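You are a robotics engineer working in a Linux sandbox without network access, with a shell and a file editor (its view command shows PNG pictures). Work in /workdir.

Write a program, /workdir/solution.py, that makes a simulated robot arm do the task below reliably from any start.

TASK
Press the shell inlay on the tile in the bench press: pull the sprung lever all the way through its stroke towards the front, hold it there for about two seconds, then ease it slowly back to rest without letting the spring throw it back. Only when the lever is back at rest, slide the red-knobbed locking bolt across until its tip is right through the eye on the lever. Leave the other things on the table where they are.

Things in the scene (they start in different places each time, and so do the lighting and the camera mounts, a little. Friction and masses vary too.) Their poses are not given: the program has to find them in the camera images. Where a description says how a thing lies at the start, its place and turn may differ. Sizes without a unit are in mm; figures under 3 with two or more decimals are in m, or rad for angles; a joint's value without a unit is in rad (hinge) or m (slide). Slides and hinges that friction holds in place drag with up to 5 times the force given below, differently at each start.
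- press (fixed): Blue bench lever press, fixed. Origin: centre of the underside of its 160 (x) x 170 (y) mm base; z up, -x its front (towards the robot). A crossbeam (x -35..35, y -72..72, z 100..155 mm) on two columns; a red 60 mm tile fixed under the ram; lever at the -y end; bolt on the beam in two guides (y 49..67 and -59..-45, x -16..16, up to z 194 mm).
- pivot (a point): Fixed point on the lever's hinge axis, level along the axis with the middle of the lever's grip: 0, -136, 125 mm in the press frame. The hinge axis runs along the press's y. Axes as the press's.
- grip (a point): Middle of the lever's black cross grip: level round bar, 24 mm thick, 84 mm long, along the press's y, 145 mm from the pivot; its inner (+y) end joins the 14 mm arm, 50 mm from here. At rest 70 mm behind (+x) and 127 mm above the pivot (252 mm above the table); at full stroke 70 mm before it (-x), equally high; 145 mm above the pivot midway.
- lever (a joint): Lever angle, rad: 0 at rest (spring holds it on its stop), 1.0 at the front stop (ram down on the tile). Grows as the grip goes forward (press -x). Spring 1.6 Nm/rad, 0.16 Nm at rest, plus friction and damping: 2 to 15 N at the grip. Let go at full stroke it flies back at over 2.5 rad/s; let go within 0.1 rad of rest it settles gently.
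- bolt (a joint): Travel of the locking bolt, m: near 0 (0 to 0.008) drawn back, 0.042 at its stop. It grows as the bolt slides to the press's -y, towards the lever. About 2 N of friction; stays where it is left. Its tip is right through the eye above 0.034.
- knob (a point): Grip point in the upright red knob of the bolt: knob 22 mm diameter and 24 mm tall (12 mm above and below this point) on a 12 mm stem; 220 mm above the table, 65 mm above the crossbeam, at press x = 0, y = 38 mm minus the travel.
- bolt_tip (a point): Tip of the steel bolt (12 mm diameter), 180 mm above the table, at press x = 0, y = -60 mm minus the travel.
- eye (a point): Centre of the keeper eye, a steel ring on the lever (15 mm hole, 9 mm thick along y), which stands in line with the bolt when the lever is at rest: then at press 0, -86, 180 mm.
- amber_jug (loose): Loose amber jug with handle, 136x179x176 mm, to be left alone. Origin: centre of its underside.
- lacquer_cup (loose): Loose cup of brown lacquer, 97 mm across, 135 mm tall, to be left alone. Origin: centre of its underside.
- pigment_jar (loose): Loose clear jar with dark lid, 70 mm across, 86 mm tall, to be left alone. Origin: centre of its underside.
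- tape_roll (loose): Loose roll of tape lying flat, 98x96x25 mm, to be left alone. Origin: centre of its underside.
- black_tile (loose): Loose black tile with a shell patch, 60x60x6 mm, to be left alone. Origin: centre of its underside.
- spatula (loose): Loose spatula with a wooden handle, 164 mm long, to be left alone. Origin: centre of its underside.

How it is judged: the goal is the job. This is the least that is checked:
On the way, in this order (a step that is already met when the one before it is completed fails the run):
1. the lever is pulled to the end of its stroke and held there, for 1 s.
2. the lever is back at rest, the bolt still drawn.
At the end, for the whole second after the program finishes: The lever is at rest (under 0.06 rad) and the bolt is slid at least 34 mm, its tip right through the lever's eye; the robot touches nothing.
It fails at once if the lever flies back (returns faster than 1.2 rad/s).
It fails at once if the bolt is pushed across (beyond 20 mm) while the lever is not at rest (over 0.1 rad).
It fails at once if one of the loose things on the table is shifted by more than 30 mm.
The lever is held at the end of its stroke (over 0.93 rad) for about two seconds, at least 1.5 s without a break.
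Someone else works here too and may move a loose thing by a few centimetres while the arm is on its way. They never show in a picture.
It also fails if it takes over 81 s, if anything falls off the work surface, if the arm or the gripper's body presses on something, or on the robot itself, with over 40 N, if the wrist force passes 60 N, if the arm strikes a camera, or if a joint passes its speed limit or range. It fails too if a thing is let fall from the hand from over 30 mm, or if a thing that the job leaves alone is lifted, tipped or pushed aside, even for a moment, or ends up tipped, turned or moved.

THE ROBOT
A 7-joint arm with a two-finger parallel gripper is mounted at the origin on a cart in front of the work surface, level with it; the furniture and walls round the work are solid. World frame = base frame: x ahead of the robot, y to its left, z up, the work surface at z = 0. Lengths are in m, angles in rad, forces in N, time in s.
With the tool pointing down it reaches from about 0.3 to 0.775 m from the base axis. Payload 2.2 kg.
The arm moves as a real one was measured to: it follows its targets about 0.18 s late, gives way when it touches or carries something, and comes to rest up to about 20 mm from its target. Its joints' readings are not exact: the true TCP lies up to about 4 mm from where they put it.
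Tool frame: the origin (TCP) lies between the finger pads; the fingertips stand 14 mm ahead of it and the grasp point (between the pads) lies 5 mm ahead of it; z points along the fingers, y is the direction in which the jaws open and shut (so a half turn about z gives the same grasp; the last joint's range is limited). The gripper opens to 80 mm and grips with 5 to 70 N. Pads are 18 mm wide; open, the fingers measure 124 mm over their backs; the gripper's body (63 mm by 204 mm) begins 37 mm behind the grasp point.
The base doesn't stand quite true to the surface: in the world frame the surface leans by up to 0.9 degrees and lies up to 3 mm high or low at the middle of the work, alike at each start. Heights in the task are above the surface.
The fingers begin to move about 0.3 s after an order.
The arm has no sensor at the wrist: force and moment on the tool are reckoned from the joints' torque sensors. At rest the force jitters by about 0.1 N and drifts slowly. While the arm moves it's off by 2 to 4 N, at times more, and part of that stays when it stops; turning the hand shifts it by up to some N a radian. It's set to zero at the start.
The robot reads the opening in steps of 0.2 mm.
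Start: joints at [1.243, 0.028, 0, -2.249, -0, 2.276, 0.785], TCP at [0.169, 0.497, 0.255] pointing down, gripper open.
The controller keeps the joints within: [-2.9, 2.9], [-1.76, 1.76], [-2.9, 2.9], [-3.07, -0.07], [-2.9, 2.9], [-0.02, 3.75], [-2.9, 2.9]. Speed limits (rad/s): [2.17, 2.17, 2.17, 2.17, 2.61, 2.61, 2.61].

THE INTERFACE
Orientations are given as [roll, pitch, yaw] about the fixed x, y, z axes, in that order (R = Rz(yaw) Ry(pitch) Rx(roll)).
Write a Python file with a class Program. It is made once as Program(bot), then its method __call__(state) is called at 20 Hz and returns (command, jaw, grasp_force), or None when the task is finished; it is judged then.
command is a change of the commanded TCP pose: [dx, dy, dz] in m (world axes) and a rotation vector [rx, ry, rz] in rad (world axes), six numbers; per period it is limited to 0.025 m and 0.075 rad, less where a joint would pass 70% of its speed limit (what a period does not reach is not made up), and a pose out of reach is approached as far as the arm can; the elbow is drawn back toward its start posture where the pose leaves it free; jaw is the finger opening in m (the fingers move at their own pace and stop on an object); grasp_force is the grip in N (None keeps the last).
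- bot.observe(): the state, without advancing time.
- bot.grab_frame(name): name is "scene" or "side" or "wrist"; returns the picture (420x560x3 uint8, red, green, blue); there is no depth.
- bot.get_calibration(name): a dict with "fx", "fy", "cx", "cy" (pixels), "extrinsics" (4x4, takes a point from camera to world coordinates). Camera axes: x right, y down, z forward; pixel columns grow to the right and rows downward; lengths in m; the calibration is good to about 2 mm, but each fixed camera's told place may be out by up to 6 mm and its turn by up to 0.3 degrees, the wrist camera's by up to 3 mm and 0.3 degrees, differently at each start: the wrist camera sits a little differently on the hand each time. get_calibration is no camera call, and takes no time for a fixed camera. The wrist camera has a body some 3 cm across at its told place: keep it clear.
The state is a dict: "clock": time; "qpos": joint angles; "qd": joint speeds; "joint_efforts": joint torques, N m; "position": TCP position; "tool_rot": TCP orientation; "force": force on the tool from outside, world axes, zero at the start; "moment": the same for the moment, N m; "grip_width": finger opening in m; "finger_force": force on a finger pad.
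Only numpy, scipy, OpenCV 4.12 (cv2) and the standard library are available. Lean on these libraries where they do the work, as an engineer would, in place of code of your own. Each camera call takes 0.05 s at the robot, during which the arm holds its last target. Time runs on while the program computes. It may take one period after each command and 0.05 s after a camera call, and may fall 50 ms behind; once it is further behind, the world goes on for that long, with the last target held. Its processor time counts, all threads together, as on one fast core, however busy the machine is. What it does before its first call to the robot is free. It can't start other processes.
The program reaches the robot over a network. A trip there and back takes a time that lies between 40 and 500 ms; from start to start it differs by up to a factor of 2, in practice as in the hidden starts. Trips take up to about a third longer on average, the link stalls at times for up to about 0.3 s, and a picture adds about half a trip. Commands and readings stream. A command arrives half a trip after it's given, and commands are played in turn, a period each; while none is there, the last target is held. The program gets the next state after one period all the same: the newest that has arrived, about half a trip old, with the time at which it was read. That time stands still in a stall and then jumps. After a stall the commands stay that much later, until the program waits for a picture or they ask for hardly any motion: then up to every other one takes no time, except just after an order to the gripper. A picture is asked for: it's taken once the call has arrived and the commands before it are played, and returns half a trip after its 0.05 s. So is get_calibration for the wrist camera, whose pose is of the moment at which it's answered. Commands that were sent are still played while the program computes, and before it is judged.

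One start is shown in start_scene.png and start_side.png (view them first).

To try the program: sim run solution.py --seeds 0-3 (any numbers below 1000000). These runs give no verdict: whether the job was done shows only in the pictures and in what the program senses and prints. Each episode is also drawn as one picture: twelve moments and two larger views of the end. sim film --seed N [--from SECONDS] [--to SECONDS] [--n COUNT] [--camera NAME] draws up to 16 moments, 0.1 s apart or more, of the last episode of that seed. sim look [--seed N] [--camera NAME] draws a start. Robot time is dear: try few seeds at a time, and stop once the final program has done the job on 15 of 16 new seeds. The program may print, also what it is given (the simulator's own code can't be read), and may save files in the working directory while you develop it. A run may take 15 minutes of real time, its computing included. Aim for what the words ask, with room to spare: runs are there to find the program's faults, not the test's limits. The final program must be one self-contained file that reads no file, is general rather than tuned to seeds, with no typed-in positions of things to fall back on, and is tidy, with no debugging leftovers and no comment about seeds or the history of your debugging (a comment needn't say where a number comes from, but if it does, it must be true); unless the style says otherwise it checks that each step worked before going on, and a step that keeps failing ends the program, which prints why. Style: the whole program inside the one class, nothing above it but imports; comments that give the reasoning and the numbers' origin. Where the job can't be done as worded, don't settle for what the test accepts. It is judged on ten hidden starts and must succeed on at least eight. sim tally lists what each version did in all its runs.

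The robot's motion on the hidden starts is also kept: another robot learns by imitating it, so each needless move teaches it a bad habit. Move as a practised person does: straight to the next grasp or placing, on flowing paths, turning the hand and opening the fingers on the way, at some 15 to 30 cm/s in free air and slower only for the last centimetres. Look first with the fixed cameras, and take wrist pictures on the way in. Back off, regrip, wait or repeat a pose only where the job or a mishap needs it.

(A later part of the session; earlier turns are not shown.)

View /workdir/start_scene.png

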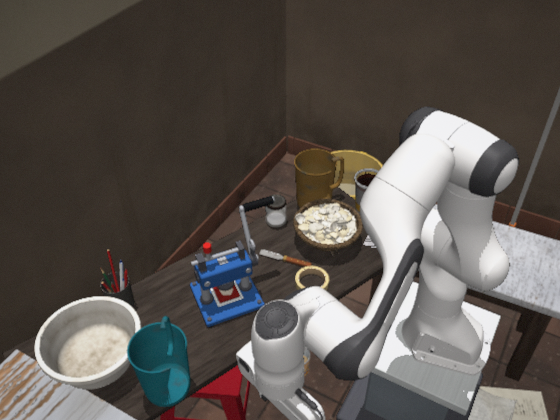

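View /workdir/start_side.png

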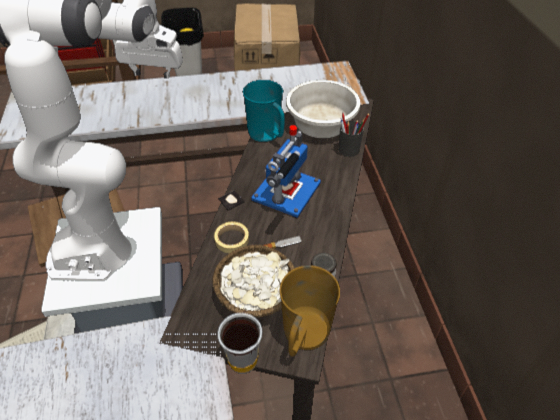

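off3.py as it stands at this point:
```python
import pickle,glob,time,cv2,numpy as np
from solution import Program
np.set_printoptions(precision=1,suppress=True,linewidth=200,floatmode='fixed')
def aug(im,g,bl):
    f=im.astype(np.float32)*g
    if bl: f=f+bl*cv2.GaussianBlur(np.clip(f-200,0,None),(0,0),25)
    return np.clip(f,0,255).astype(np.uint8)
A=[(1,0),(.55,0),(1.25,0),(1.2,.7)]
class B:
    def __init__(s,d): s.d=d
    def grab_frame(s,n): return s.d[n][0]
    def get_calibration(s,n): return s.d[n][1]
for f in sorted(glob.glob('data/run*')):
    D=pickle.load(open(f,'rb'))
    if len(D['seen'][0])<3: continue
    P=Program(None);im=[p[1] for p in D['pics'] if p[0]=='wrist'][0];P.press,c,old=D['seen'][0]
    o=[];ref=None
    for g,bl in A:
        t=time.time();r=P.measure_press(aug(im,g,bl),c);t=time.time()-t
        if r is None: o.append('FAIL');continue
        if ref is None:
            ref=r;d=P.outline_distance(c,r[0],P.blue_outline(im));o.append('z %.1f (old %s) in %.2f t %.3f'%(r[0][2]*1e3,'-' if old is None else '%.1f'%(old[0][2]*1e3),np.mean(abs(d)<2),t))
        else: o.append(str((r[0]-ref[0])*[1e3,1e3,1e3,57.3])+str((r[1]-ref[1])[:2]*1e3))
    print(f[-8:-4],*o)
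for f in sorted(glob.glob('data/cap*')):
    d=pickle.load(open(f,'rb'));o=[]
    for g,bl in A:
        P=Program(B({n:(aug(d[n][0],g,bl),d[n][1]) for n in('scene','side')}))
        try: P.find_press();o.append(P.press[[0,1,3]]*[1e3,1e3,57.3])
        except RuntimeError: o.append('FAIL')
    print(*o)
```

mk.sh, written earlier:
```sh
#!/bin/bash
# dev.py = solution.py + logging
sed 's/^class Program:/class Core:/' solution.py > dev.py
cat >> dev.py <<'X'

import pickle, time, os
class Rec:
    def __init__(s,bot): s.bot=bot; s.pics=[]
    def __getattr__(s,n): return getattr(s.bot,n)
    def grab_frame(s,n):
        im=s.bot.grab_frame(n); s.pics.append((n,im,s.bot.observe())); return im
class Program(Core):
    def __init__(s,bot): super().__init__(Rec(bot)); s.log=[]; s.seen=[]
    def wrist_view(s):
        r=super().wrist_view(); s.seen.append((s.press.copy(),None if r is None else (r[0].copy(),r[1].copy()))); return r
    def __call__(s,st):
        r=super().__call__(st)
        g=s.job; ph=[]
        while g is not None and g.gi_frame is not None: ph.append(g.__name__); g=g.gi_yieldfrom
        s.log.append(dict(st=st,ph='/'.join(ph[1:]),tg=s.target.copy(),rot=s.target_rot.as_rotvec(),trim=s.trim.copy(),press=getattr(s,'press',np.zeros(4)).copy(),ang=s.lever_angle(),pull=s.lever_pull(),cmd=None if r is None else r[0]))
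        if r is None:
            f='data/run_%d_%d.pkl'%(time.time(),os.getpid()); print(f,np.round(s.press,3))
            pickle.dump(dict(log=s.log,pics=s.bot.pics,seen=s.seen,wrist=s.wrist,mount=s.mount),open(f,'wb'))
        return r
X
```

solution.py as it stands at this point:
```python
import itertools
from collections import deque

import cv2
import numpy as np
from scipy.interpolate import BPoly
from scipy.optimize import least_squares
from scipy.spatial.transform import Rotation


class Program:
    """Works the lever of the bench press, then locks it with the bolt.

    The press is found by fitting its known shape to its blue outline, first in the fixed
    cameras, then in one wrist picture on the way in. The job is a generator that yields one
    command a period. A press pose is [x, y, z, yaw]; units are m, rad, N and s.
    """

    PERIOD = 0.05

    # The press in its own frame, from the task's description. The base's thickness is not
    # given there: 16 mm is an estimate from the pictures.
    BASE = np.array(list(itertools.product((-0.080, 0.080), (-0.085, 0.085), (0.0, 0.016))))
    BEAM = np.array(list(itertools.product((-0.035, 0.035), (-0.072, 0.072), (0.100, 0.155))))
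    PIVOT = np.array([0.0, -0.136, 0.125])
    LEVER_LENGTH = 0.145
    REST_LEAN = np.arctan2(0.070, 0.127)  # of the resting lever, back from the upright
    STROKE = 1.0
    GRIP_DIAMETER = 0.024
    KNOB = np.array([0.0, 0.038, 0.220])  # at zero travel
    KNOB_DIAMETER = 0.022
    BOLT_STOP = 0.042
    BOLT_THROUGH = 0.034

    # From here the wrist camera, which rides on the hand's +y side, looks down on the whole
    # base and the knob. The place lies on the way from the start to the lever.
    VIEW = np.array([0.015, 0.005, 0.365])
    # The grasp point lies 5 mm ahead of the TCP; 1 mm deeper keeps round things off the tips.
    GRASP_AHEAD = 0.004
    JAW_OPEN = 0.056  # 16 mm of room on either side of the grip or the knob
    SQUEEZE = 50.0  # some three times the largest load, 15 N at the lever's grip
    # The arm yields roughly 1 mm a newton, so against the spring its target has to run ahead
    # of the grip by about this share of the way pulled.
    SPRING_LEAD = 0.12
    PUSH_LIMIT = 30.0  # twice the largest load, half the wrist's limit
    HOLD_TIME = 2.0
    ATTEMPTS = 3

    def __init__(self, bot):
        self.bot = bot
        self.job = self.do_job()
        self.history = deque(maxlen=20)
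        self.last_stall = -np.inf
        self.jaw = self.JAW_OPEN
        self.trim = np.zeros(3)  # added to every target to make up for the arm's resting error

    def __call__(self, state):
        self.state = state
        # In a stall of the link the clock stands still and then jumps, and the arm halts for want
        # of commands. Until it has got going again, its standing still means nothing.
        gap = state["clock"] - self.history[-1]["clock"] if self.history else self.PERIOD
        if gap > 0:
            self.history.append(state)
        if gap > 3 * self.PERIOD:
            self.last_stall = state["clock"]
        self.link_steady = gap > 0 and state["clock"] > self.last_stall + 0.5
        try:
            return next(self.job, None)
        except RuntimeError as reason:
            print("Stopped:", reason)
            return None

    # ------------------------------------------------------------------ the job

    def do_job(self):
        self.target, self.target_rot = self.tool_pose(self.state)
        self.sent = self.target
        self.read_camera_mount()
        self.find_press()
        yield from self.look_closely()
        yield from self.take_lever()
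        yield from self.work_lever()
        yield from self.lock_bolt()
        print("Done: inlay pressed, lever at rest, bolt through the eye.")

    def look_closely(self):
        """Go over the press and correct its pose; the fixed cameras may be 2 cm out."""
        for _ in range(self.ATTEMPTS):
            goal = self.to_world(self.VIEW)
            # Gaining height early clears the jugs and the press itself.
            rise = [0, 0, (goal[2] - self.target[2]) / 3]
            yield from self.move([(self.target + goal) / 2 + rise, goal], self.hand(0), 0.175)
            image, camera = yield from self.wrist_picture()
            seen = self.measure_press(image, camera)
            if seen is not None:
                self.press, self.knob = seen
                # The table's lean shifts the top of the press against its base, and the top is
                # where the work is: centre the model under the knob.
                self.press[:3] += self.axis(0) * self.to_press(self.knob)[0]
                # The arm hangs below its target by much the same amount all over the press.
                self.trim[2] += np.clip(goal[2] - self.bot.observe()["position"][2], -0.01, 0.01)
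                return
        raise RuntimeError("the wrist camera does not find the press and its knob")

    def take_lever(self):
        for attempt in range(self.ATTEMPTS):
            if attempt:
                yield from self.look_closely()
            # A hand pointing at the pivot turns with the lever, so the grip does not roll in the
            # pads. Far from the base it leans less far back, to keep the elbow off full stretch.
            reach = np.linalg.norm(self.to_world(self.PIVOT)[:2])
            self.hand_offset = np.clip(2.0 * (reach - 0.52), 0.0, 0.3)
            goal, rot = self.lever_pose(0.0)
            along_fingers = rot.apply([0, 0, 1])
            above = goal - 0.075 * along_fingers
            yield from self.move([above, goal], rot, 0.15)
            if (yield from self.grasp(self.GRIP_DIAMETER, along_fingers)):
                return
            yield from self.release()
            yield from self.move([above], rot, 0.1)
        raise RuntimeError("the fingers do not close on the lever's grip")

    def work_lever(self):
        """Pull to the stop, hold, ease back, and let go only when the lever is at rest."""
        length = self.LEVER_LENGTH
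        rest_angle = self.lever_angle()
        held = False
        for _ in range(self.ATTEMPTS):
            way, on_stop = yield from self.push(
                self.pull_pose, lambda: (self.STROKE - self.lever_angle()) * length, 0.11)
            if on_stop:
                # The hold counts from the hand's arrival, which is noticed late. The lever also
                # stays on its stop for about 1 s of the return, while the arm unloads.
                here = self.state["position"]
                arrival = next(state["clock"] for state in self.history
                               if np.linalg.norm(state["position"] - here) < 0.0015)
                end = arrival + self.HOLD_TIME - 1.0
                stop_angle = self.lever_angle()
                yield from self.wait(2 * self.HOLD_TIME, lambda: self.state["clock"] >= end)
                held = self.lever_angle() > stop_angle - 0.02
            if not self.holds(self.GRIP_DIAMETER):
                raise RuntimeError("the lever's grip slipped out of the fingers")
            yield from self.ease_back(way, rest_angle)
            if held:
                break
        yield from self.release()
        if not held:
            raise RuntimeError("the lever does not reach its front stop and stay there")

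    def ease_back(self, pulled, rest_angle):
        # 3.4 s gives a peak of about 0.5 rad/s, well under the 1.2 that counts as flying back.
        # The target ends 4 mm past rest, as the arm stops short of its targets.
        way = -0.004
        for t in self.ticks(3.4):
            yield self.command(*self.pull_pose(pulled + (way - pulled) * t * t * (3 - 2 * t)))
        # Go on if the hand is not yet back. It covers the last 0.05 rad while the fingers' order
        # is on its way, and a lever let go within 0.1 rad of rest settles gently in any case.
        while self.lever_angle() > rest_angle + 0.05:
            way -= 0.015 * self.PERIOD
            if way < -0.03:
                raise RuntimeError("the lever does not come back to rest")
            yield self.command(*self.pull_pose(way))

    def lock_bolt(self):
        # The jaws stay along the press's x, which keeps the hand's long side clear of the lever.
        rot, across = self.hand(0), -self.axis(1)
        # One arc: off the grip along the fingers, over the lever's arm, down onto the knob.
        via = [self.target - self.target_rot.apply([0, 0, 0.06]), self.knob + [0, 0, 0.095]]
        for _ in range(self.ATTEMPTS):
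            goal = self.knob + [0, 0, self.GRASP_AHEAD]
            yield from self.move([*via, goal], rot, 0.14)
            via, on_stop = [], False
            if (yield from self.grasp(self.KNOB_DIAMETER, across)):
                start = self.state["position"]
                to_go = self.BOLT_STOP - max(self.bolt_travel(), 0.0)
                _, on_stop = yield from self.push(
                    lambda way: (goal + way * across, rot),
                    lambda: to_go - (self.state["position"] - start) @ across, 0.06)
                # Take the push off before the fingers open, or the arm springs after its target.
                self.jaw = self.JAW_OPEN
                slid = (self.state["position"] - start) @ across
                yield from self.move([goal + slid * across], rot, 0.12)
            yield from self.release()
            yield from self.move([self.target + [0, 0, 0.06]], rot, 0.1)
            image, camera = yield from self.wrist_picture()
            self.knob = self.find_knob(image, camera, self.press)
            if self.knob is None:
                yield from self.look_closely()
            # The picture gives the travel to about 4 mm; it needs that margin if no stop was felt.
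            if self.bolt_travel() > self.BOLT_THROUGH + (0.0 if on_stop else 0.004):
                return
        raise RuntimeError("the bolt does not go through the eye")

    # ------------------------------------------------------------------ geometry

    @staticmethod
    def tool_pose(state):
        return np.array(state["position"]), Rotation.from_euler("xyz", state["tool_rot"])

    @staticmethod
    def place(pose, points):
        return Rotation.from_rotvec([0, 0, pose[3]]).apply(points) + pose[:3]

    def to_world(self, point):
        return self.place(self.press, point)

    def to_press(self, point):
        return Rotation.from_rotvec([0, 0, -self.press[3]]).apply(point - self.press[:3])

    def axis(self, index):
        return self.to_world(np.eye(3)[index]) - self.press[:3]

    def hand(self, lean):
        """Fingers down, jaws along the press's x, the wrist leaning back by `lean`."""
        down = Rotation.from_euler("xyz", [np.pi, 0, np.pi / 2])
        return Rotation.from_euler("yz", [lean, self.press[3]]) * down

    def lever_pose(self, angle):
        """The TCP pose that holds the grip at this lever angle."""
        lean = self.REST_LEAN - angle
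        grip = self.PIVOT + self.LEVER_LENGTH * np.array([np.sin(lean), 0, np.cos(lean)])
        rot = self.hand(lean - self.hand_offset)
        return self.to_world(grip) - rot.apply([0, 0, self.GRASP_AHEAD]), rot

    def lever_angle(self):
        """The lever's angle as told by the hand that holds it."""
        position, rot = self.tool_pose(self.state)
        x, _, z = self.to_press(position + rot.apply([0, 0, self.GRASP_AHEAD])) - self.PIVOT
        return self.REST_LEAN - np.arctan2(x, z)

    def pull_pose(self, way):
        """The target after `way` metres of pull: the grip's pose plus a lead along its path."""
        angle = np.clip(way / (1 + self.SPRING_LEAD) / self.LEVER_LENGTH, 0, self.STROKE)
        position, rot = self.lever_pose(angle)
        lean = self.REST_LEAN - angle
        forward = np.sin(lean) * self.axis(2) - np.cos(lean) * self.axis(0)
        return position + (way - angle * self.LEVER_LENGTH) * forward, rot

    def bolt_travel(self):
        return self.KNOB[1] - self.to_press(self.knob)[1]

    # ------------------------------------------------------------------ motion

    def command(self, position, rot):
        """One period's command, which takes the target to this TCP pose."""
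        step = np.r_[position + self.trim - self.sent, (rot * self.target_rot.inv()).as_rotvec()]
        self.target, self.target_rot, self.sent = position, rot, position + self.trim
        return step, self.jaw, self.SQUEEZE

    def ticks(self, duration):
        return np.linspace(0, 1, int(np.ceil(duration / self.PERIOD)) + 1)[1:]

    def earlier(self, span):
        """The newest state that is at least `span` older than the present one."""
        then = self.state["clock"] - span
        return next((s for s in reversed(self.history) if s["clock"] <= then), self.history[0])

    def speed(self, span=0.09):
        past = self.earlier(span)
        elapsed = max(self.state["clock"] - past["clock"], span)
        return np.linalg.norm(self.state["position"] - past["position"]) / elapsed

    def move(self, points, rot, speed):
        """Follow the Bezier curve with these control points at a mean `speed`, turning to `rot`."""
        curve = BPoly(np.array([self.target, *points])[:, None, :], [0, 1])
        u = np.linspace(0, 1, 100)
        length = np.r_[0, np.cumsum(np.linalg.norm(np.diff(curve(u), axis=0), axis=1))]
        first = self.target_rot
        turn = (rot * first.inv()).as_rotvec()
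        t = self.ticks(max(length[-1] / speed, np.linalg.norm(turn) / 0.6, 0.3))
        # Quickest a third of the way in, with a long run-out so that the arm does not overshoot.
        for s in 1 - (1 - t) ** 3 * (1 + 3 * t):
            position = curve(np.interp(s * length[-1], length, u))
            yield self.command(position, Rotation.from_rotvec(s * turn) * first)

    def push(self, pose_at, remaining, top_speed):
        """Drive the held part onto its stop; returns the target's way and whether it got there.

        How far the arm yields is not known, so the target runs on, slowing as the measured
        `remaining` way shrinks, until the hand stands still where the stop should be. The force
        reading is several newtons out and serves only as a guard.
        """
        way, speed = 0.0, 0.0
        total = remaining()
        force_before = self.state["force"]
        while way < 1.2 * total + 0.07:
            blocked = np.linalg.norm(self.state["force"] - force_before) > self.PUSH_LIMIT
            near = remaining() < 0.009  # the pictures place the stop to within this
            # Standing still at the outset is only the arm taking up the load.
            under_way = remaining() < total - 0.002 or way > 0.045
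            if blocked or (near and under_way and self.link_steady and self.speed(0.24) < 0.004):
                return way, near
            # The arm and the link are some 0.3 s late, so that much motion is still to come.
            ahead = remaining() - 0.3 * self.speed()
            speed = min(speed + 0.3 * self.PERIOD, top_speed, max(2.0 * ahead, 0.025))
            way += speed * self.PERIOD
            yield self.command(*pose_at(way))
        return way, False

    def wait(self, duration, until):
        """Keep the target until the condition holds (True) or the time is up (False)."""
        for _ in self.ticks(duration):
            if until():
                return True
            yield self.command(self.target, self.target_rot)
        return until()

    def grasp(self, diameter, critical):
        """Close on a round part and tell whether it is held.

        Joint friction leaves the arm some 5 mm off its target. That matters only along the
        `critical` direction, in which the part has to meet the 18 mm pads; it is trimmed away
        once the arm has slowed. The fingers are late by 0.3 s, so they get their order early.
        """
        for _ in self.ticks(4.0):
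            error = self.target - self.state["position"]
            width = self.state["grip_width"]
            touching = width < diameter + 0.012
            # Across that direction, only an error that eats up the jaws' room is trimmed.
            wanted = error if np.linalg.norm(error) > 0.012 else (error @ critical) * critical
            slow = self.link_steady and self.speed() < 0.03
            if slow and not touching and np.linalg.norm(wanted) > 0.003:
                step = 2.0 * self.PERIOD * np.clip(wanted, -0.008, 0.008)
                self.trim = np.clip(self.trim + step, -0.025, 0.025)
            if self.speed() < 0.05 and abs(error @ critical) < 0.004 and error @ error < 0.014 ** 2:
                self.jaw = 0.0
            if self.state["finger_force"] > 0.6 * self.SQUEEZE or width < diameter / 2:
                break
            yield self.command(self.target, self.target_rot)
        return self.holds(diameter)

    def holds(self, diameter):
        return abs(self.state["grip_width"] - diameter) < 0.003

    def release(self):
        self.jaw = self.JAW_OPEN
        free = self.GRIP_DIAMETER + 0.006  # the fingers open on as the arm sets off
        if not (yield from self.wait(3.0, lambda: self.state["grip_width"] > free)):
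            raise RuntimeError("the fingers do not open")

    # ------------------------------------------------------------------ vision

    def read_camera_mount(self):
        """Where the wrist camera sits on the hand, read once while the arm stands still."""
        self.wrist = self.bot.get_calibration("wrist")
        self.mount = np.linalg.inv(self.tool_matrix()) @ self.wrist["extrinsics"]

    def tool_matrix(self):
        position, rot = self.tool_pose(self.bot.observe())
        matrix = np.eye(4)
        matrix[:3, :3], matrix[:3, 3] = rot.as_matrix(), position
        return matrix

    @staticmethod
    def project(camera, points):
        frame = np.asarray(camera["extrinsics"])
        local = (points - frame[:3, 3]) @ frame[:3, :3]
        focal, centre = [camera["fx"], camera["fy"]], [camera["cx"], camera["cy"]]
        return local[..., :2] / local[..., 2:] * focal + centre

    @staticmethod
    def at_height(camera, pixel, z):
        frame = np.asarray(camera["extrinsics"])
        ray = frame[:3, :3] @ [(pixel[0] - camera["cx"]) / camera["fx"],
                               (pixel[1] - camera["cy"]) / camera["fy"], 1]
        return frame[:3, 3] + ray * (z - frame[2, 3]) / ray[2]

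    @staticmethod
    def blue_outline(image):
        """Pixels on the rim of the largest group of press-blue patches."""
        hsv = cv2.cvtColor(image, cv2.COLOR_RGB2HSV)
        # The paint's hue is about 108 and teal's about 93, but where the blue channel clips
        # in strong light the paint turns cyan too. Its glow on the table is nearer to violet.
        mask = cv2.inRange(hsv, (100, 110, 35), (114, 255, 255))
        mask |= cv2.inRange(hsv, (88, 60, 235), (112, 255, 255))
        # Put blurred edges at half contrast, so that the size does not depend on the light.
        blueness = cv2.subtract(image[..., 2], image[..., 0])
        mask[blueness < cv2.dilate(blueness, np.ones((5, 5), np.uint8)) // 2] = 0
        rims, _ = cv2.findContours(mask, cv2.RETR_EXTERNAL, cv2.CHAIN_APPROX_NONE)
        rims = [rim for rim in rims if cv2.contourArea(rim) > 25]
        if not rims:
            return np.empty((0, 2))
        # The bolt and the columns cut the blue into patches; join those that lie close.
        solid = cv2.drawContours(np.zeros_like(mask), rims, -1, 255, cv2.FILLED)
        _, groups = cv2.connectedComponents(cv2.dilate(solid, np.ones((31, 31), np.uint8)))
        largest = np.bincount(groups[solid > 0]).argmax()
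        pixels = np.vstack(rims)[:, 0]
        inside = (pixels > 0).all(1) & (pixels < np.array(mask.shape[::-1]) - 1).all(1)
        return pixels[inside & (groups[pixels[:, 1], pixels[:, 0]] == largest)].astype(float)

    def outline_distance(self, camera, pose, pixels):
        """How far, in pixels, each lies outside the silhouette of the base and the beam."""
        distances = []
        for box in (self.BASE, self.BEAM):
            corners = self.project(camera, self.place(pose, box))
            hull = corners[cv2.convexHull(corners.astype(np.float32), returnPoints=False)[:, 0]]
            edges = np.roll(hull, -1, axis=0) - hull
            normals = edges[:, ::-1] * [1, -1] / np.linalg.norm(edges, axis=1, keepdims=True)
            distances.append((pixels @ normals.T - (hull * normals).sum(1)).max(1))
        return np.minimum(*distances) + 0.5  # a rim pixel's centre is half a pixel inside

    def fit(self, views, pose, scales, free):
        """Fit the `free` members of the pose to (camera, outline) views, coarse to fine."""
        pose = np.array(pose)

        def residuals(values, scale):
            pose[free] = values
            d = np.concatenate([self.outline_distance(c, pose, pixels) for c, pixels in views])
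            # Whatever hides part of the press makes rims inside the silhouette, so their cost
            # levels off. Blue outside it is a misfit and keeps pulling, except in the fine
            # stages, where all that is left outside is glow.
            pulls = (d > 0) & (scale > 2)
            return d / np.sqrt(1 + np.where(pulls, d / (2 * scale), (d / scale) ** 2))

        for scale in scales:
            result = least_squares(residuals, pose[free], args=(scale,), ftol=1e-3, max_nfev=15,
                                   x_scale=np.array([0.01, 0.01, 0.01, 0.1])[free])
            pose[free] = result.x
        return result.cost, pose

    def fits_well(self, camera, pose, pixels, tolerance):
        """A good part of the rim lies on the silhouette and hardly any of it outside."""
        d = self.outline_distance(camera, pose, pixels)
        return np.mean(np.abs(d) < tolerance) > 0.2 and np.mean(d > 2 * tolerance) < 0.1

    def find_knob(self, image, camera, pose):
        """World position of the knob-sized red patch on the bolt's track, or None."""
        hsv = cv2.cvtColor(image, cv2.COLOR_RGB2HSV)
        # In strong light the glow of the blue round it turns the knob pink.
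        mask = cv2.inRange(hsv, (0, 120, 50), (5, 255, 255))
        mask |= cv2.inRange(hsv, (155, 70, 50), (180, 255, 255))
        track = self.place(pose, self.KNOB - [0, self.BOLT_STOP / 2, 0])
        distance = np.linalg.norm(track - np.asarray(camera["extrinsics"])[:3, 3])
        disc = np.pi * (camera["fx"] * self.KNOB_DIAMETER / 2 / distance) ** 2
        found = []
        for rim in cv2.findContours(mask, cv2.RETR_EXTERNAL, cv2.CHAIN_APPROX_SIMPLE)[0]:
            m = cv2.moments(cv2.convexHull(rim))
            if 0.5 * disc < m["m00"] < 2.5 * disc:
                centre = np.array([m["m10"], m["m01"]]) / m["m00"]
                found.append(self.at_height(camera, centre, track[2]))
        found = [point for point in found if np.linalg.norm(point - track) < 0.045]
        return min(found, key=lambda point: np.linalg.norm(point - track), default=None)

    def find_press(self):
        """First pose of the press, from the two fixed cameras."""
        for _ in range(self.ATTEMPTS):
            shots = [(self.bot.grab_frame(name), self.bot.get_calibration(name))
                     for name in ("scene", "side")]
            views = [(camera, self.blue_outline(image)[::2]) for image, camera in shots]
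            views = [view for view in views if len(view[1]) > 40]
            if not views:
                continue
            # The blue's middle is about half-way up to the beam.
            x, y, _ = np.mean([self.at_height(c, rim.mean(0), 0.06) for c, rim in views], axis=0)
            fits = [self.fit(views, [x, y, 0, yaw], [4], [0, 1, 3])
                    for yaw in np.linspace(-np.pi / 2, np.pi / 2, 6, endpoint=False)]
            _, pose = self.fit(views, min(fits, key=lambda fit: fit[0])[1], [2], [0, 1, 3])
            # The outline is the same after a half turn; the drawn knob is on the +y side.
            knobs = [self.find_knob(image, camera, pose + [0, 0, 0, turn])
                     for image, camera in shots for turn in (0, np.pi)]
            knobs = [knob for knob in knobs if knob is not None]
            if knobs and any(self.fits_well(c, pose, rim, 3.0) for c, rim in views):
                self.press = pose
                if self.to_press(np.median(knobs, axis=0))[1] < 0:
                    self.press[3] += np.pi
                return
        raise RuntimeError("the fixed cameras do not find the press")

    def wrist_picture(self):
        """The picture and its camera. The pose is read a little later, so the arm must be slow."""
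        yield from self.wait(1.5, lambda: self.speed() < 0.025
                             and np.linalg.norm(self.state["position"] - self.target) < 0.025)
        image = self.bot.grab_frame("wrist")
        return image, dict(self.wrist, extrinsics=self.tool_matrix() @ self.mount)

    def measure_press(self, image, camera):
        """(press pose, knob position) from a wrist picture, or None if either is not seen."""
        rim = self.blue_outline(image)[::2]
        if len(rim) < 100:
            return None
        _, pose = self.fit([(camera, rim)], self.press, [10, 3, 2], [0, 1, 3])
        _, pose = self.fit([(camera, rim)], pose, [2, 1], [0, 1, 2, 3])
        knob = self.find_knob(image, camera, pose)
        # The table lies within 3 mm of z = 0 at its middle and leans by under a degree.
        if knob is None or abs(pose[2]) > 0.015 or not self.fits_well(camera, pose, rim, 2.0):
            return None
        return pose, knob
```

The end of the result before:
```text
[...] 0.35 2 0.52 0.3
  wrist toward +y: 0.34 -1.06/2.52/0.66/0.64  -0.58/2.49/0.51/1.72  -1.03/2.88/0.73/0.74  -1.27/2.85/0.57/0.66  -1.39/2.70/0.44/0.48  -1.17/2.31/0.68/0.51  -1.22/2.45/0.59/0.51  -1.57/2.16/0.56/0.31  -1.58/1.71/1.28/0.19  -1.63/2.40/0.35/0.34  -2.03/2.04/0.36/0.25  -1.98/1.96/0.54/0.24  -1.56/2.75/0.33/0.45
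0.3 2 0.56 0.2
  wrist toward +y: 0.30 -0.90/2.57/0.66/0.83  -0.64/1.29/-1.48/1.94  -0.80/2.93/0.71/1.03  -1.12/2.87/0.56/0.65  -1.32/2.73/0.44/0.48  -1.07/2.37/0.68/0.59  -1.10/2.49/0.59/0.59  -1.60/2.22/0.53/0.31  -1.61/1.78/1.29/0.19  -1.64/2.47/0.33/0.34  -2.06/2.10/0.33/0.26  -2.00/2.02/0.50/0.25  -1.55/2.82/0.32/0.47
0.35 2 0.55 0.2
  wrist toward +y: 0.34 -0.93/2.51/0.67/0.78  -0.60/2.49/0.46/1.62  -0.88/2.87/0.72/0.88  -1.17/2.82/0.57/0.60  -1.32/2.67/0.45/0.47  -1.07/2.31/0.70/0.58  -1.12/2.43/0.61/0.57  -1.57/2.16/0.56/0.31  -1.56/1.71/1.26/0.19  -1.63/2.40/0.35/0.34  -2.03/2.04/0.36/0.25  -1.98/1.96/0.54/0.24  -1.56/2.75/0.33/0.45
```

```bash
cd /workdir; cat > k3.py <<'E'
exec(open('k2.py').read().split('C=[')[0])
from multiprocessing import Pool
import itertools
C=[(x,y,w) for x,y in [(.64,.26),(.64,.15),(.63,.03),(.57,.04),(.57,.27),(.56,.15),(.49,.26),(.49,.17)] for w in(-.05,-.25,-.5,-.8,-1.1)]
def ev(par):
  s0,sk,k,r0,mx=par;o=[]
  for x,y,yaw in C:
    P=Program(None);P.press=np.array([x,y,0,yaw]);pv=P.to_world(P.PIVOT)
    P.hand_offset=np.clip(k*(np.linalg.norm(pv[:2])-r0),0,mx);Q=[]
    m=np.arctan2(pv[1],pv[0])-yaw; side=np.clip(s0-sk*abs(m),0,.4)
    for a in np.linspace(0,1,21):
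        p,R=P.lever_pose(a);R=R*Rot.from_euler('y',-side);p=p+R.apply([0,0,.005])
        if a==0: q,e=ik(Q0,p,R.as_matrix(),20)
        q=track(q,p,R.as_matrix(),3);Q.append(q)
    Q=np.array(Q);o.append((Q[0,3],Q[:,5].max(),np.minimum(Q-LO,HI-Q).min(),(abs(np.diff(Q,axis=0))*20*.5/[2.17,2.17,2.17,2.17,2.61,2.61,2.61]).max()))
  o=np.array(o);return par,o[:,0].max().round(2),o[:,1].max().round(2),o[:,2].min().round(2),o[:,3].max().round(2),C[o[:,3].argmax()],np.percentile(o[:,3],85).round(2)
with Pool(4) as p:
  for r in p.map(ev,[(0,0,2,.52,.3),(.35,0,2,.52,.3),(.4,0,2.5,.52,.35),(.5,.5,2,.52,.3),(.5,.5,2.5,.52,.35),(.6,.6,2.5,.52,.35),(.6,.6,3,.53,.35),(.6,.6,2.2,.52,.3)]): print(*r)
E
python3 k3.py
```

```text
(0, 0, 2, 0.52, 0.3) -1.0 3.26 0.12 2.85 (0.64, 0.15, -0.05) 0.8
(0.35, 0, 2, 0.52, 0.3) -0.8 2.95 0.28 0.94 (0.64, 0.26, -0.05) 0.58
(0.4, 0, 2.5, 0.52, 0.35) -0.95 2.88 0.3 0.73 (0.63, 0.03, -0.05) 0.53
(0.5, 0.5, 2, 0.52, 0.3) -0.79 2.88 0.24 0.96 (0.64, 0.26, -0.05) 0.57
(0.5, 0.5, 2.5, 0.52, 0.35) -0.96 2.88 0.24 0.73 (0.63, 0.03, -0.05) 0.53
(0.6, 0.6, 2.5, 0.52, 0.35) -0.95 2.88 0.24 0.73 (0.63, 0.03, -0.05) 0.53
(0.6, 0.6, 3, 0.53, 0.35) -1.03 2.88 0.24 0.73 (0.63, 0.03, -0.05) 0.52
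(0.6, 0.6, 2.2, 0.52, 0.3) -0.86 2.88 0.24 0.84 (0.64, 0.26, -0.05) 0.55
```

```bash
cd /workdir; python3 - <<'E'
s=open('solution.py').read()
def rep(a,b):
    global s
    assert s.count(a)==1,a
    s=s.replace(a,b)
i=s.index("            # A hand pointing at the pivot"); j=s.index("                return\n",i)
s=s[:i]+'''            self.choose_posture()
            goal, rot = self.lever_pose(0.0)
            above = goal - rot.apply([0, 0, 0.075])
            yield from self.move([above, goal], rot, 0.15)
            depth = self.hand(self.REST_LEAN - self.lean_offset).apply([0, 0, 1])
            if (yield from self.grasp(self.GRIP_DIAMETER, depth)):
'''+s[j:]
rep('''    def lever_pose(self, angle):''','''    def choose_posture(self):
        """How the hand sits on the grip. It turns with the lever, so the grip does not roll."""
        x, y, _ = self.to_world(self.PIVOT)
        # Far from the base it leans less far back than the lever, to keep the elbow bent.
        self.lean_offset = np.clip(2.5 * (np.hypot(x, y) - 0.52), 0.0, 0.35)
        # A pull straight towards the base ends with hand and forearm in line, where the wrist
        # joints have to spin. A tilt along the grip avoids that; at 0.3 rad the gripper's body
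        # is still 12 mm above the grip.
        askew = np.arccos(np.cos(np.arctan2(y, x) - self.press[3]))
        self.side_tilt = np.clip(0.5 * (1.0 - askew), 0.0, 0.3)

    def lever_pose(self, angle):''')
rep("rot = self.hand(lean - self.hand_offset)","rot = self.hand(lean - self.lean_offset) * Rotation.from_euler(\"y\", -self.side_tilt)")
rep("(155, 70, 50)","(145, 65, 50)")
open('solution.py','w').write(s)
E
python3 off3.py | cut -c1-150 | head -12; ./mk.sh; sim run dev.py --seeds 101,103 | grep -v drawn; python3 summ.py 2
cat > clear.py <<'E'
import pickle,glob,sys,numpy as np
from scipy.spatial.transform import Rotation as Rot
for f in sorted(glob.glob('data/run*'))[-int(sys.argv[1]):]:
    D=pickle.load(open(f,'rb'));L=D['log'];P=L[-1]['press'];Rp=Rot.from_euler('z',P[3]);best={}
    for l in L:
        st=l['st'];R=Rot.from_euler('xyz',st['tool_rot']);a=np.clip(l['ang'],0,1) if l['ph'].startswith('work') else 0
        g=np.array([.145*np.sin(.504-a),0,.125+.145*np.cos(.504-a)])
        pts=[(g+[0,y,0],.014) for y in np.linspace(-.178,-.08,12)]+[(np.array([0,y,.221]),.0155) for y in(.038,.017,-.004)]
        W=Rp.apply([p for p,r in pts])+P[:3];r=np.array([r for p,r in pts]);T=R.inv().apply(W-st['position'])
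        d=np.linalg.norm(np.maximum(abs(T-[0,0,-.072])-[.0315,.102,.04],0),axis=1)-r
        c=np.linalg.norm(T-D['mount'][:3,3],axis=1)-r-.02
        k=l['ph'].split('/')[0];o=best.get(k,(9,9,0));best[k]=(min(o[0],d.min()),min(o[1],c.min()),max(o[2],st['qpos'][5]))
    print({k:'body %.0f cam %.0f q6 %.2f'%(v[0]*1e3,v[1]*1e3,v[2]) for k,v in best.items() if k})
E
python3 clear.py 2
```

```text
1442 z 2.5 (old 3.2) in 0.45 t 0.025 [0.0 0.0 0.0 0.0][0.0 0.0] [ 0.0 -0.0  0.1  0.0][-0.0  0.0] [0.1 0.0 1.1 0.0][0.1 0.3]
1493 z 2.7 (old 3.1) in 0.48 t 0.019 [-0.0 -0.1 -0.0  0.0][-0.0 -0.0] [0.1 0.0 0.4 0.0][0.1 0.1] [0.2 0.1 0.5 0.1][0.1 0.1]
1492 z 1.6 (old 2.4) in 0.44 t 0.020 [ 0.0  0.0  0.1 -0.0][0.0 0.0] [ 0.1  0.0  0.4 -0.0][0.1 0.2] [0.1 0.1 1.1 0.0][0.3 0.3]
1494 z -0.4 (old 0.3) in 0.44 t 0.018 [-0.0 -0.1 -0.3 -0.1][-0.1 -0.1] [0.1 0.0 0.3 0.0][0.1 0.1] [ 0.2  0.1  1.5 -0.0][0.2 0.2]
1495 z 1.4 (old 1.8) in 0.43 t 0.019 [-0.0  0.0 -0.1  0.0][-0.0 -0.0] [ 0.1  0.0  0.4 -0.0][0.1 0.1] [ 0.3 -0.0  1.4  0.0][0.2 0.3]
1623 z 3.6 (old 4.4) in 0.44 t 0.020 [-0.0  0.0 -0.0 -0.0][-0.0 -0.0] [0.1 0.1 0.5 0.1][0.2 0.1] [0.3 0.1 1.2 0.0][0.4 0.2]
1622 z 1.7 (old 2.7) in 0.44 t 0.019 [-0.0 -0.0  0.1 -0.0][0.0 0.0] [ 0.0  0.0  0.3 -0.0][0.0 0.1] [0.1 0.1 1.1 0.0][0.1 0.2]
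1624 z 0.1 (old 1.3) in 0.44 t 0.017 [-0.0  0.0  0.1 -0.0][0.0 0.0] [0.0 0.1 0.2 0.0][0.1 0.2] [0.1 0.1 0.9 0.0][0.2 0.3]
1678 z 3.7 (old 4.4) in 0.42 t 0.021 [-0.0  0.0 -0.1 -0.0][-0.0 -0.0] [-0.1  0.1  0.3  0.0][0.1 0.2] [ 0.1  0.3  1.1 -0.0][0.1 0.3]
1880 z 3.5 (old -) in 0.44 t 0.018 [-0.5 -1.0 -2.0 -0.2][-0.2 -0.5] [0.0 0.0 0.3 0.0][0.0 0.2] [ 0.0  0.5  1.9 -0.0][0.2 0.6]
1980 z 3.2 (old 3.2) in 0.47 t 0.018 [0.0 0.0 0.0 0.0][0.0 0.0] [0.1 0.0 0.4 0.1][0.0 0.1] [0.1 0.2 1.3 0.1][0.1 0.3]
[526.0 247.1 -19.6] [525.9 247.1 -19.6] [525.4 247.3 -19.6] [525.2 247.8 -18.5]
seed 101: ran (22.37 s, 0.07 s of it while the program computed)
  peaks (forces smoothed over 0.04 s; joint_speed as a share of its limit): {'wrist_N': 25.46, 'joint_speed': 0.56}
  printed:
    Done: inlay pressed, lever at rest, bolt through the eye.
    data/run_1799218271_2108.pkl [ 0.619  0.217  0.003 -0.14 ] travel 0.037231639406301774
seed 103: ran (22.91 s, 0.07 s of it while the program computed)
  peaks (forces smoothed over 0.04 s; joint_speed as a share of its limit): {'wrist_N': 24.21, 'joint_speed': 0.48}
  printed:
    Done: inlay pressed, lever at rest, bolt through the eye.
    data/run_1799218271_2109.pkl [ 0.585  0.091  0.003 -0.394] travel 0.036663286149237466
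2 run
run_1799218271_2108.pkl press [619.0 217.0   3.0] -0.14 coarse err [-1.2 12.9 -3.2] 0.3deg pics 4 maxgap 0.28
   lever e [-1.8  4.9 -1.5] a0 -0.000 max 0.996 end -0.012 stop 2.30s >.93 2.83s back 0.51 rad/s w 23.4-23.4 grasp 1.05s
   knob [  0.0  39.8 220.0] e [-2.1  1.8 -1.0] slid 40.1 seen 39.0 travel 37.2 F 14 w 21.3 grasp 1.35s push 1.80s
run_1799218271_2109.pkl press [585.0  91.0   3.0] -0.39 coarse err [-18.3   4.8  -3.2] 1.6deg pics 4 maxgap 0.26
   lever e [-1.8  4.2 -0.3] a0 0.008 max 1.011 end -0.004 stop 2.15s >.93 2.85s back 0.52 rad/s w 23.4-23.4 grasp 0.95s
   knob [ -0.0  34.4 220.0] e [-4.0  1.8  1.9] slid 35.8 seen 33.1 travel 36.7 F 15 w 21.3 grasp 1.10s push 1.70s
{'look_closely': 'body 139 cam 185 q6 2.28', 'take_lever': 'body 9 cam 35 q6 1.88', 'work_lever': 'body 4 cam 31 q6 2.61', 'lock_bolt': 'body 9 cam 34 q6 2.19'}
{'look_closely': 'body 137 cam 184 q6 2.28', 'take_lever': 'body 8 cam 34 q6 1.99', 'work_lever': 'body 8 cam 34 q6 2.55', 'lock_bolt': 'body 11 cam 36 q6 2.28'}
```

```bash
cd /workdir; python3 - <<'E'
import pickle,glob,numpy as np
from scipy.spatial.transform import Rotation as Rot
D=pickle.load(open('data/run_1799218271_2108.pkl','rb'));L=D['log'];P=L[-1]['press'];Rp=Rot.from_euler('z',P[3])
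for l in L[::8]:
    if l['ph'].startswith('work'):
        st=l['st'];R=Rot.from_euler('xyz',st['tool_rot']);g=Rp.inv().apply(st['position']+R.apply([0,0,.004])-P[:3])-[0,-.136,.125]
        print('%.1f %s a %.2f radius %.1f y %.1f tilt %.2f'%(st['clock'],l['ph'],l['ang'],np.hypot(g[0],g[2])*1e3,g[1]*1e3,np.arcsin(Rp.inv().apply(R.apply([0,0,-1]))[1])))
E
sim film --seed 101 --from 6 --to 15 --n 8 --camera wrist
```

```text
6.8 work_lever/push a -0.00 radius 143.1 y 3.8 tilt 0.29
7.2 work_lever/push a 0.07 radius 143.2 y 3.9 tilt 0.29
7.6 work_lever/push a 0.35 radius 141.5 y 4.0 tilt 0.30
8.0 work_lever/push a 0.64 radius 139.5 y 4.2 tilt 0.31
8.4 work_lever/push a 0.87 radius 138.3 y 3.9 tilt 0.30
8.8 work_lever/push a 0.93 radius 138.0 y 3.7 tilt 0.30
9.2 work_lever/push a 0.98 radius 137.8 y 3.5 tilt 0.30
9.6 work_lever/push a 0.99 radius 137.8 y 3.6 tilt 0.30
10.0 work_lever/wait a 0.99 radius 137.8 y 3.6 tilt 0.30
10.4 work_lever/ease_back a 1.00 radius 137.8 y 3.6 tilt 0.30
10.8 work_lever/ease_back a 1.00 radius 137.8 y 3.6 tilt 0.30
11.2 work_lever/ease_back a 0.99 radius 137.8 y 3.5 tilt 0.29
11.6 work_lever/ease_back a 0.95 radius 138.1 y 3.6 tilt 0.29
12.0 work_lever/ease_back a 0.78 radius 138.8 y 4.0 tilt 0.27
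12.4 work_lever/ease_back a 0.58 radius 139.9 y 4.0 tilt 0.28
12.8 work_lever/ease_back a 0.38 radius 141.2 y 3.8 tilt 0.29
13.2 work_lever/ease_back a 0.20 radius 142.2 y 3.6 tilt 0.30
13.6 work_lever/ease_back a 0.06 radius 143.0 y 3.7 tilt 0.31
14.0 work_lever/release/wait a -0.00 radius 143.4 y 3.8 tilt 0.31
picture: /workdir/pics/part_2_101.png
```

```bash
cd /workdir; python3 - <<'E'
s=open('solution.py').read()
def rep(a,b):
    global s
    assert s.count(a)==1,a
    s=s.replace(a,b)
rep("is still 12 mm above the grip.","is still about 1 cm above the grip.")
rep('''            # The picture gives the travel to about 4 mm; it needs that margin if no stop was felt.
            if self.bolt_travel() > self.BOLT_THROUGH + (0.0 if on_stop else 0.004):
                return
''','''            # Either the stop was felt and the knob is seen to have gone along with the hand, or
            # the picture alone shows the bolt through, with 4 mm to spare for its own error.
            went_along = on_stop and (self.knob - goal) @ across > slid - 0.006
            if went_along or self.bolt_travel() > self.BOLT_THROUGH + 0.004:
                return
''')
open('solution.py','w').write(s)
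E
awk 'length>100' solution.py; md5sum solution.py; sim run solution.py --seeds 200-207 | grep -v "printed\|drawn"
```

```text
65f0192e2742d34372d88340c3a14cdf  solution.py
seed 200: ran (23.82 s, 0.09 s of it while the program computed)
  peaks (forces smoothed over 0.04 s; joint_speed as a share of its limit): {'wrist_N': 21.81, 'joint_speed': 0.41}
    Done: inlay pressed, lever at rest, bolt through the eye.
seed 201: ran (23.09 s, 0.08 s of it while the program computed)
  peaks (forces smoothed over 0.04 s; joint_speed as a share of its limit): {'wrist_N': 19.64, 'joint_speed': 0.39}
    Done: inlay pressed, lever at rest, bolt through the eye.
seed 202: ran (22.72 s, 0.1 s of it while the program computed)
  peaks (forces smoothed over 0.04 s; joint_speed as a share of its limit): {'wrist_N': 20.46, 'joint_speed': 0.36}
    Done: inlay pressed, lever at rest, bolt through the eye.
seed 203: ran (22.41 s, 0.07 s of it while the program computed)
  peaks (forces smoothed over 0.04 s; joint_speed as a share of its limit): {'wrist_N': 22.8, 'joint_speed': 0.45}
    Done: inlay pressed, lever at rest, bolt through the eye.
seed 204: ran (23.18 s, 0.07 s of it while the program computed)
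  peaks (forces smoothed over 0.04 s; joint_speed as a share of its limit): {'wrist_N': 17.46, 'joint_speed': 0.39}
    Done: inlay pressed, lever at rest, bolt through the eye.
seed 205: ran (23.8 s, 0.07 s of it while the program computed)
  peaks (forces smoothed over 0.04 s; joint_speed as a share of its limit): {'wrist_N': 18.59, 'joint_speed': 0.34}
    Done: inlay pressed, lever at rest, bolt through the eye.
seed 206: ran (22.87 s, 0.07 s of it while the program computed)
  peaks (forces smoothed over 0.04 s; joint_speed as a share of its limit): {'wrist_N': 20.83, 'joint_speed': 0.47}
    Done: inlay pressed, lever at rest, bolt through the eye.
seed 207: ran (22.7 s, 0.07 s of it while the program computed)
  peaks (forces smoothed over 0.04 s; joint_speed as a share of its limit): {'wrist_N': 17.76, 'joint_speed': 0.35}
    Done: inlay pressed, lever at rest, bolt through the eye.
8 run
```

```bash
cd /workdir; sim run solution.py --seeds 208-215 | grep -v "printed\|drawn"; python3 - <<'E'
import cv2,glob,numpy as np
W=[];S=[]
for s in range(200,216):
    im=cv2.imread(glob.glob('pics/film_*_%d.png'%s)[-1])
    w=im[675:1125,130:470].copy();cv2.putText(w,str(s),(5,25),0,.8,(0,255,255),2);W.append(cv2.resize(w,(255,338)))
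    a=im[40:225,20:230];b=im[490:675,920:1130];S.append(np.hstack([a,b]))
cv2.imwrite('a.png',np.vstack([np.hstack(W[i:i+8]) for i in(0,8)]))
cv2.imwrite('b.png',np.vstack([np.hstack(S[i:i+4]) for i in range(0,16,4)]))
E
sim tally
```

View /workdir/a.png

View /workdir/b.png

```text
seed 208: ran (23.0 s, 0.06 s of it while the program computed)
  peaks (forces smoothed over 0.04 s; joint_speed as a share of its limit): {'wrist_N': 22.15, 'joint_speed': 0.35}
    Done: inlay pressed, lever at rest, bolt through the eye.
seed 209: ran (23.32 s, 0.07 s of it while the program computed)
  peaks (forces smoothed over 0.04 s; joint_speed as a share of its limit): {'wrist_N': 19.26, 'joint_speed': 0.44}
    Done: inlay pressed, lever at rest, bolt through the eye.
seed 210: ran (22.57 s, 0.07 s of it while the program computed)
  peaks (forces smoothed over 0.04 s; joint_speed as a share of its limit): {'wrist_N': 18.43, 'joint_speed': 0.34}
    Done: inlay pressed, lever at rest, bolt through the eye.
seed 211: ran (22.67 s, 0.07 s of it while the program computed)
  peaks (forces smoothed over 0.04 s; joint_speed as a share of its limit): {'wrist_N': 22.37, 'joint_speed': 0.5}
    Done: inlay pressed, lever at rest, bolt through the eye.
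seed 212: ran (23.31 s, 0.06 s of it while the program computed)
  peaks (forces smoothed over 0.04 s; joint_speed as a share of its limit): {'wrist_N': 24.48, 'joint_speed': 0.46}
    Done: inlay pressed, lever at rest, bolt through the eye.
seed 213: ran (21.99 s, 0.07 s of it while the program computed)
  peaks (forces smoothed over 0.04 s; joint_speed as a share of its limit): {'wrist_N': 19.67, 'joint_speed': 0.4}
    Done: inlay pressed, lever at rest, bolt through the eye.
seed 214: ran (24.08 s, 0.08 s of it while the program computed)
  peaks (forces smoothed over 0.04 s; joint_speed as a share of its limit): {'wrist_N': 31.87, 'joint_speed': 0.44}
    Done: inlay pressed, lever at rest, bolt through the eye.
seed 215: ran (23.78 s, 0.08 s of it while the program computed)
  peaks (forces smoothed over 0.04 s; joint_speed as a share of its limit): {'wrist_N': 22.86, 'joint_speed': 0.52}
    Done: inlay pressed, lever at rest, bolt through the eye.
8 run
version 1, cap.py: 10 runs, on seeds 0-9; peak wrist force 0 N, highest fall 0 mm, largest shift of a thing to be left alone 0 mm
version 2, exp1.py: 2 runs, on seeds 0-1; peak wrist force 1 N, highest fall 0 mm, largest shift of a thing to be left alone 0 mm
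version 3, dev.py: 1 runs, on seeds 0; peak wrist force 20 N, highest fall 0 mm, largest shift of a thing to be left alone 0 mm
version 4, dev.py: 1 runs, on seeds 1; peak wrist force 30 N, highest fall 0 mm, largest shift of a thing to be left alone 0 mm
version 5, dev.py: 4 runs, on seeds 2-5; peak wrist force 25 N, highest fall 0 mm, largest shift of a thing to be left alone 0 mm
version 6, dev.py: 3 runs, on seeds 6-8; peak wrist force 31 N, highest fall 0 mm, largest shift of a thing to be left alone 0 mm
version 7, fault.py: 1 runs, on seeds 9; peak wrist force 23 N, highest fall 0 mm, largest shift of a thing to be left alone 0 mm
version 8, solution.py: 8 runs, on seeds 100-107; peak wrist force 34 N, highest fall 0 mm, largest shift of a thing to be left alone 0 mm
version 9, dev.py: 1 runs, on seeds 103; peak wrist force 1 N, highest fall 0 mm, largest shift of a thing to be left alone 0 mm
version 10, dev.py: 1 runs, on seeds 101; peak wrist force 34 N, highest fall 0 mm, largest shift of a thing to be left alone 0 mm
version 11, dev.py: 2 runs, on seeds 101,103; peak wrist force 26 N, highest fall 0 mm, largest shift of a thing to be left alone 0 mm
version 12, solution.py as it stands: 16 runs, on seeds 200-215; peak wrist force 32 N, highest fall 0 mm, largest shift of a thing to be left alone 0 mm
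```

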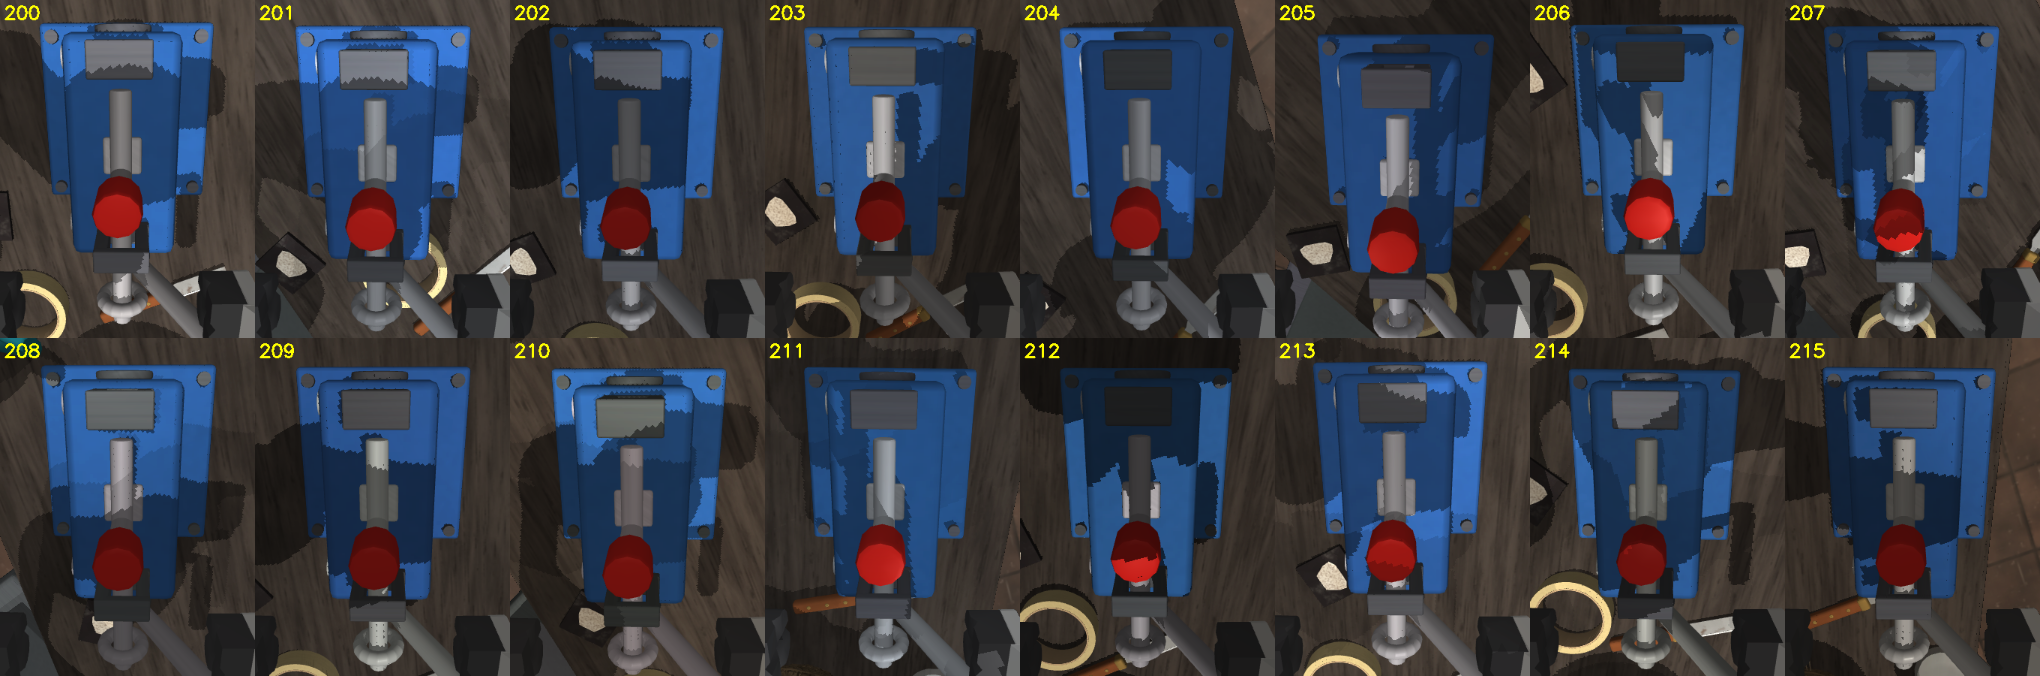

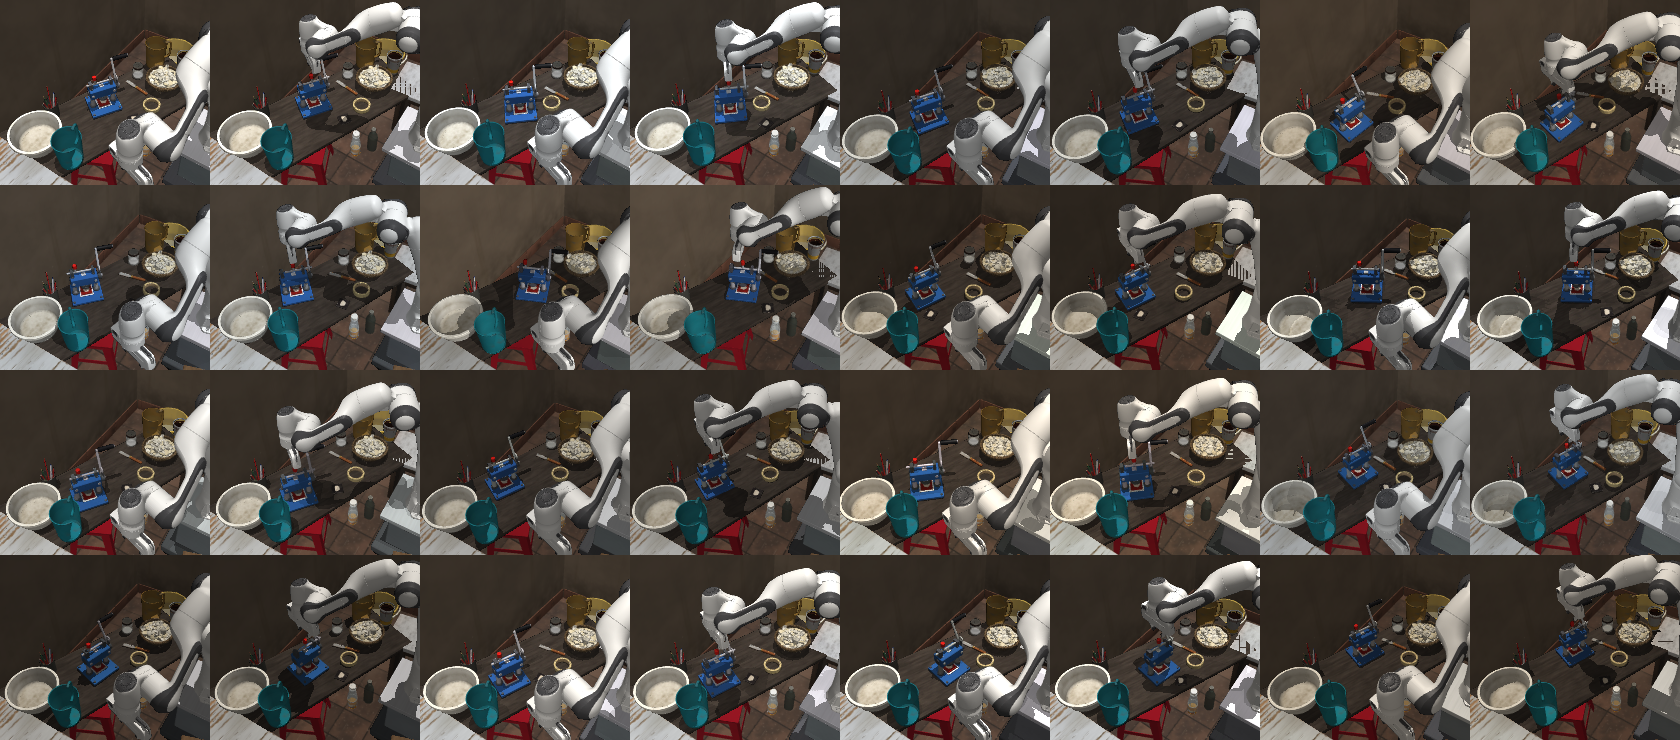

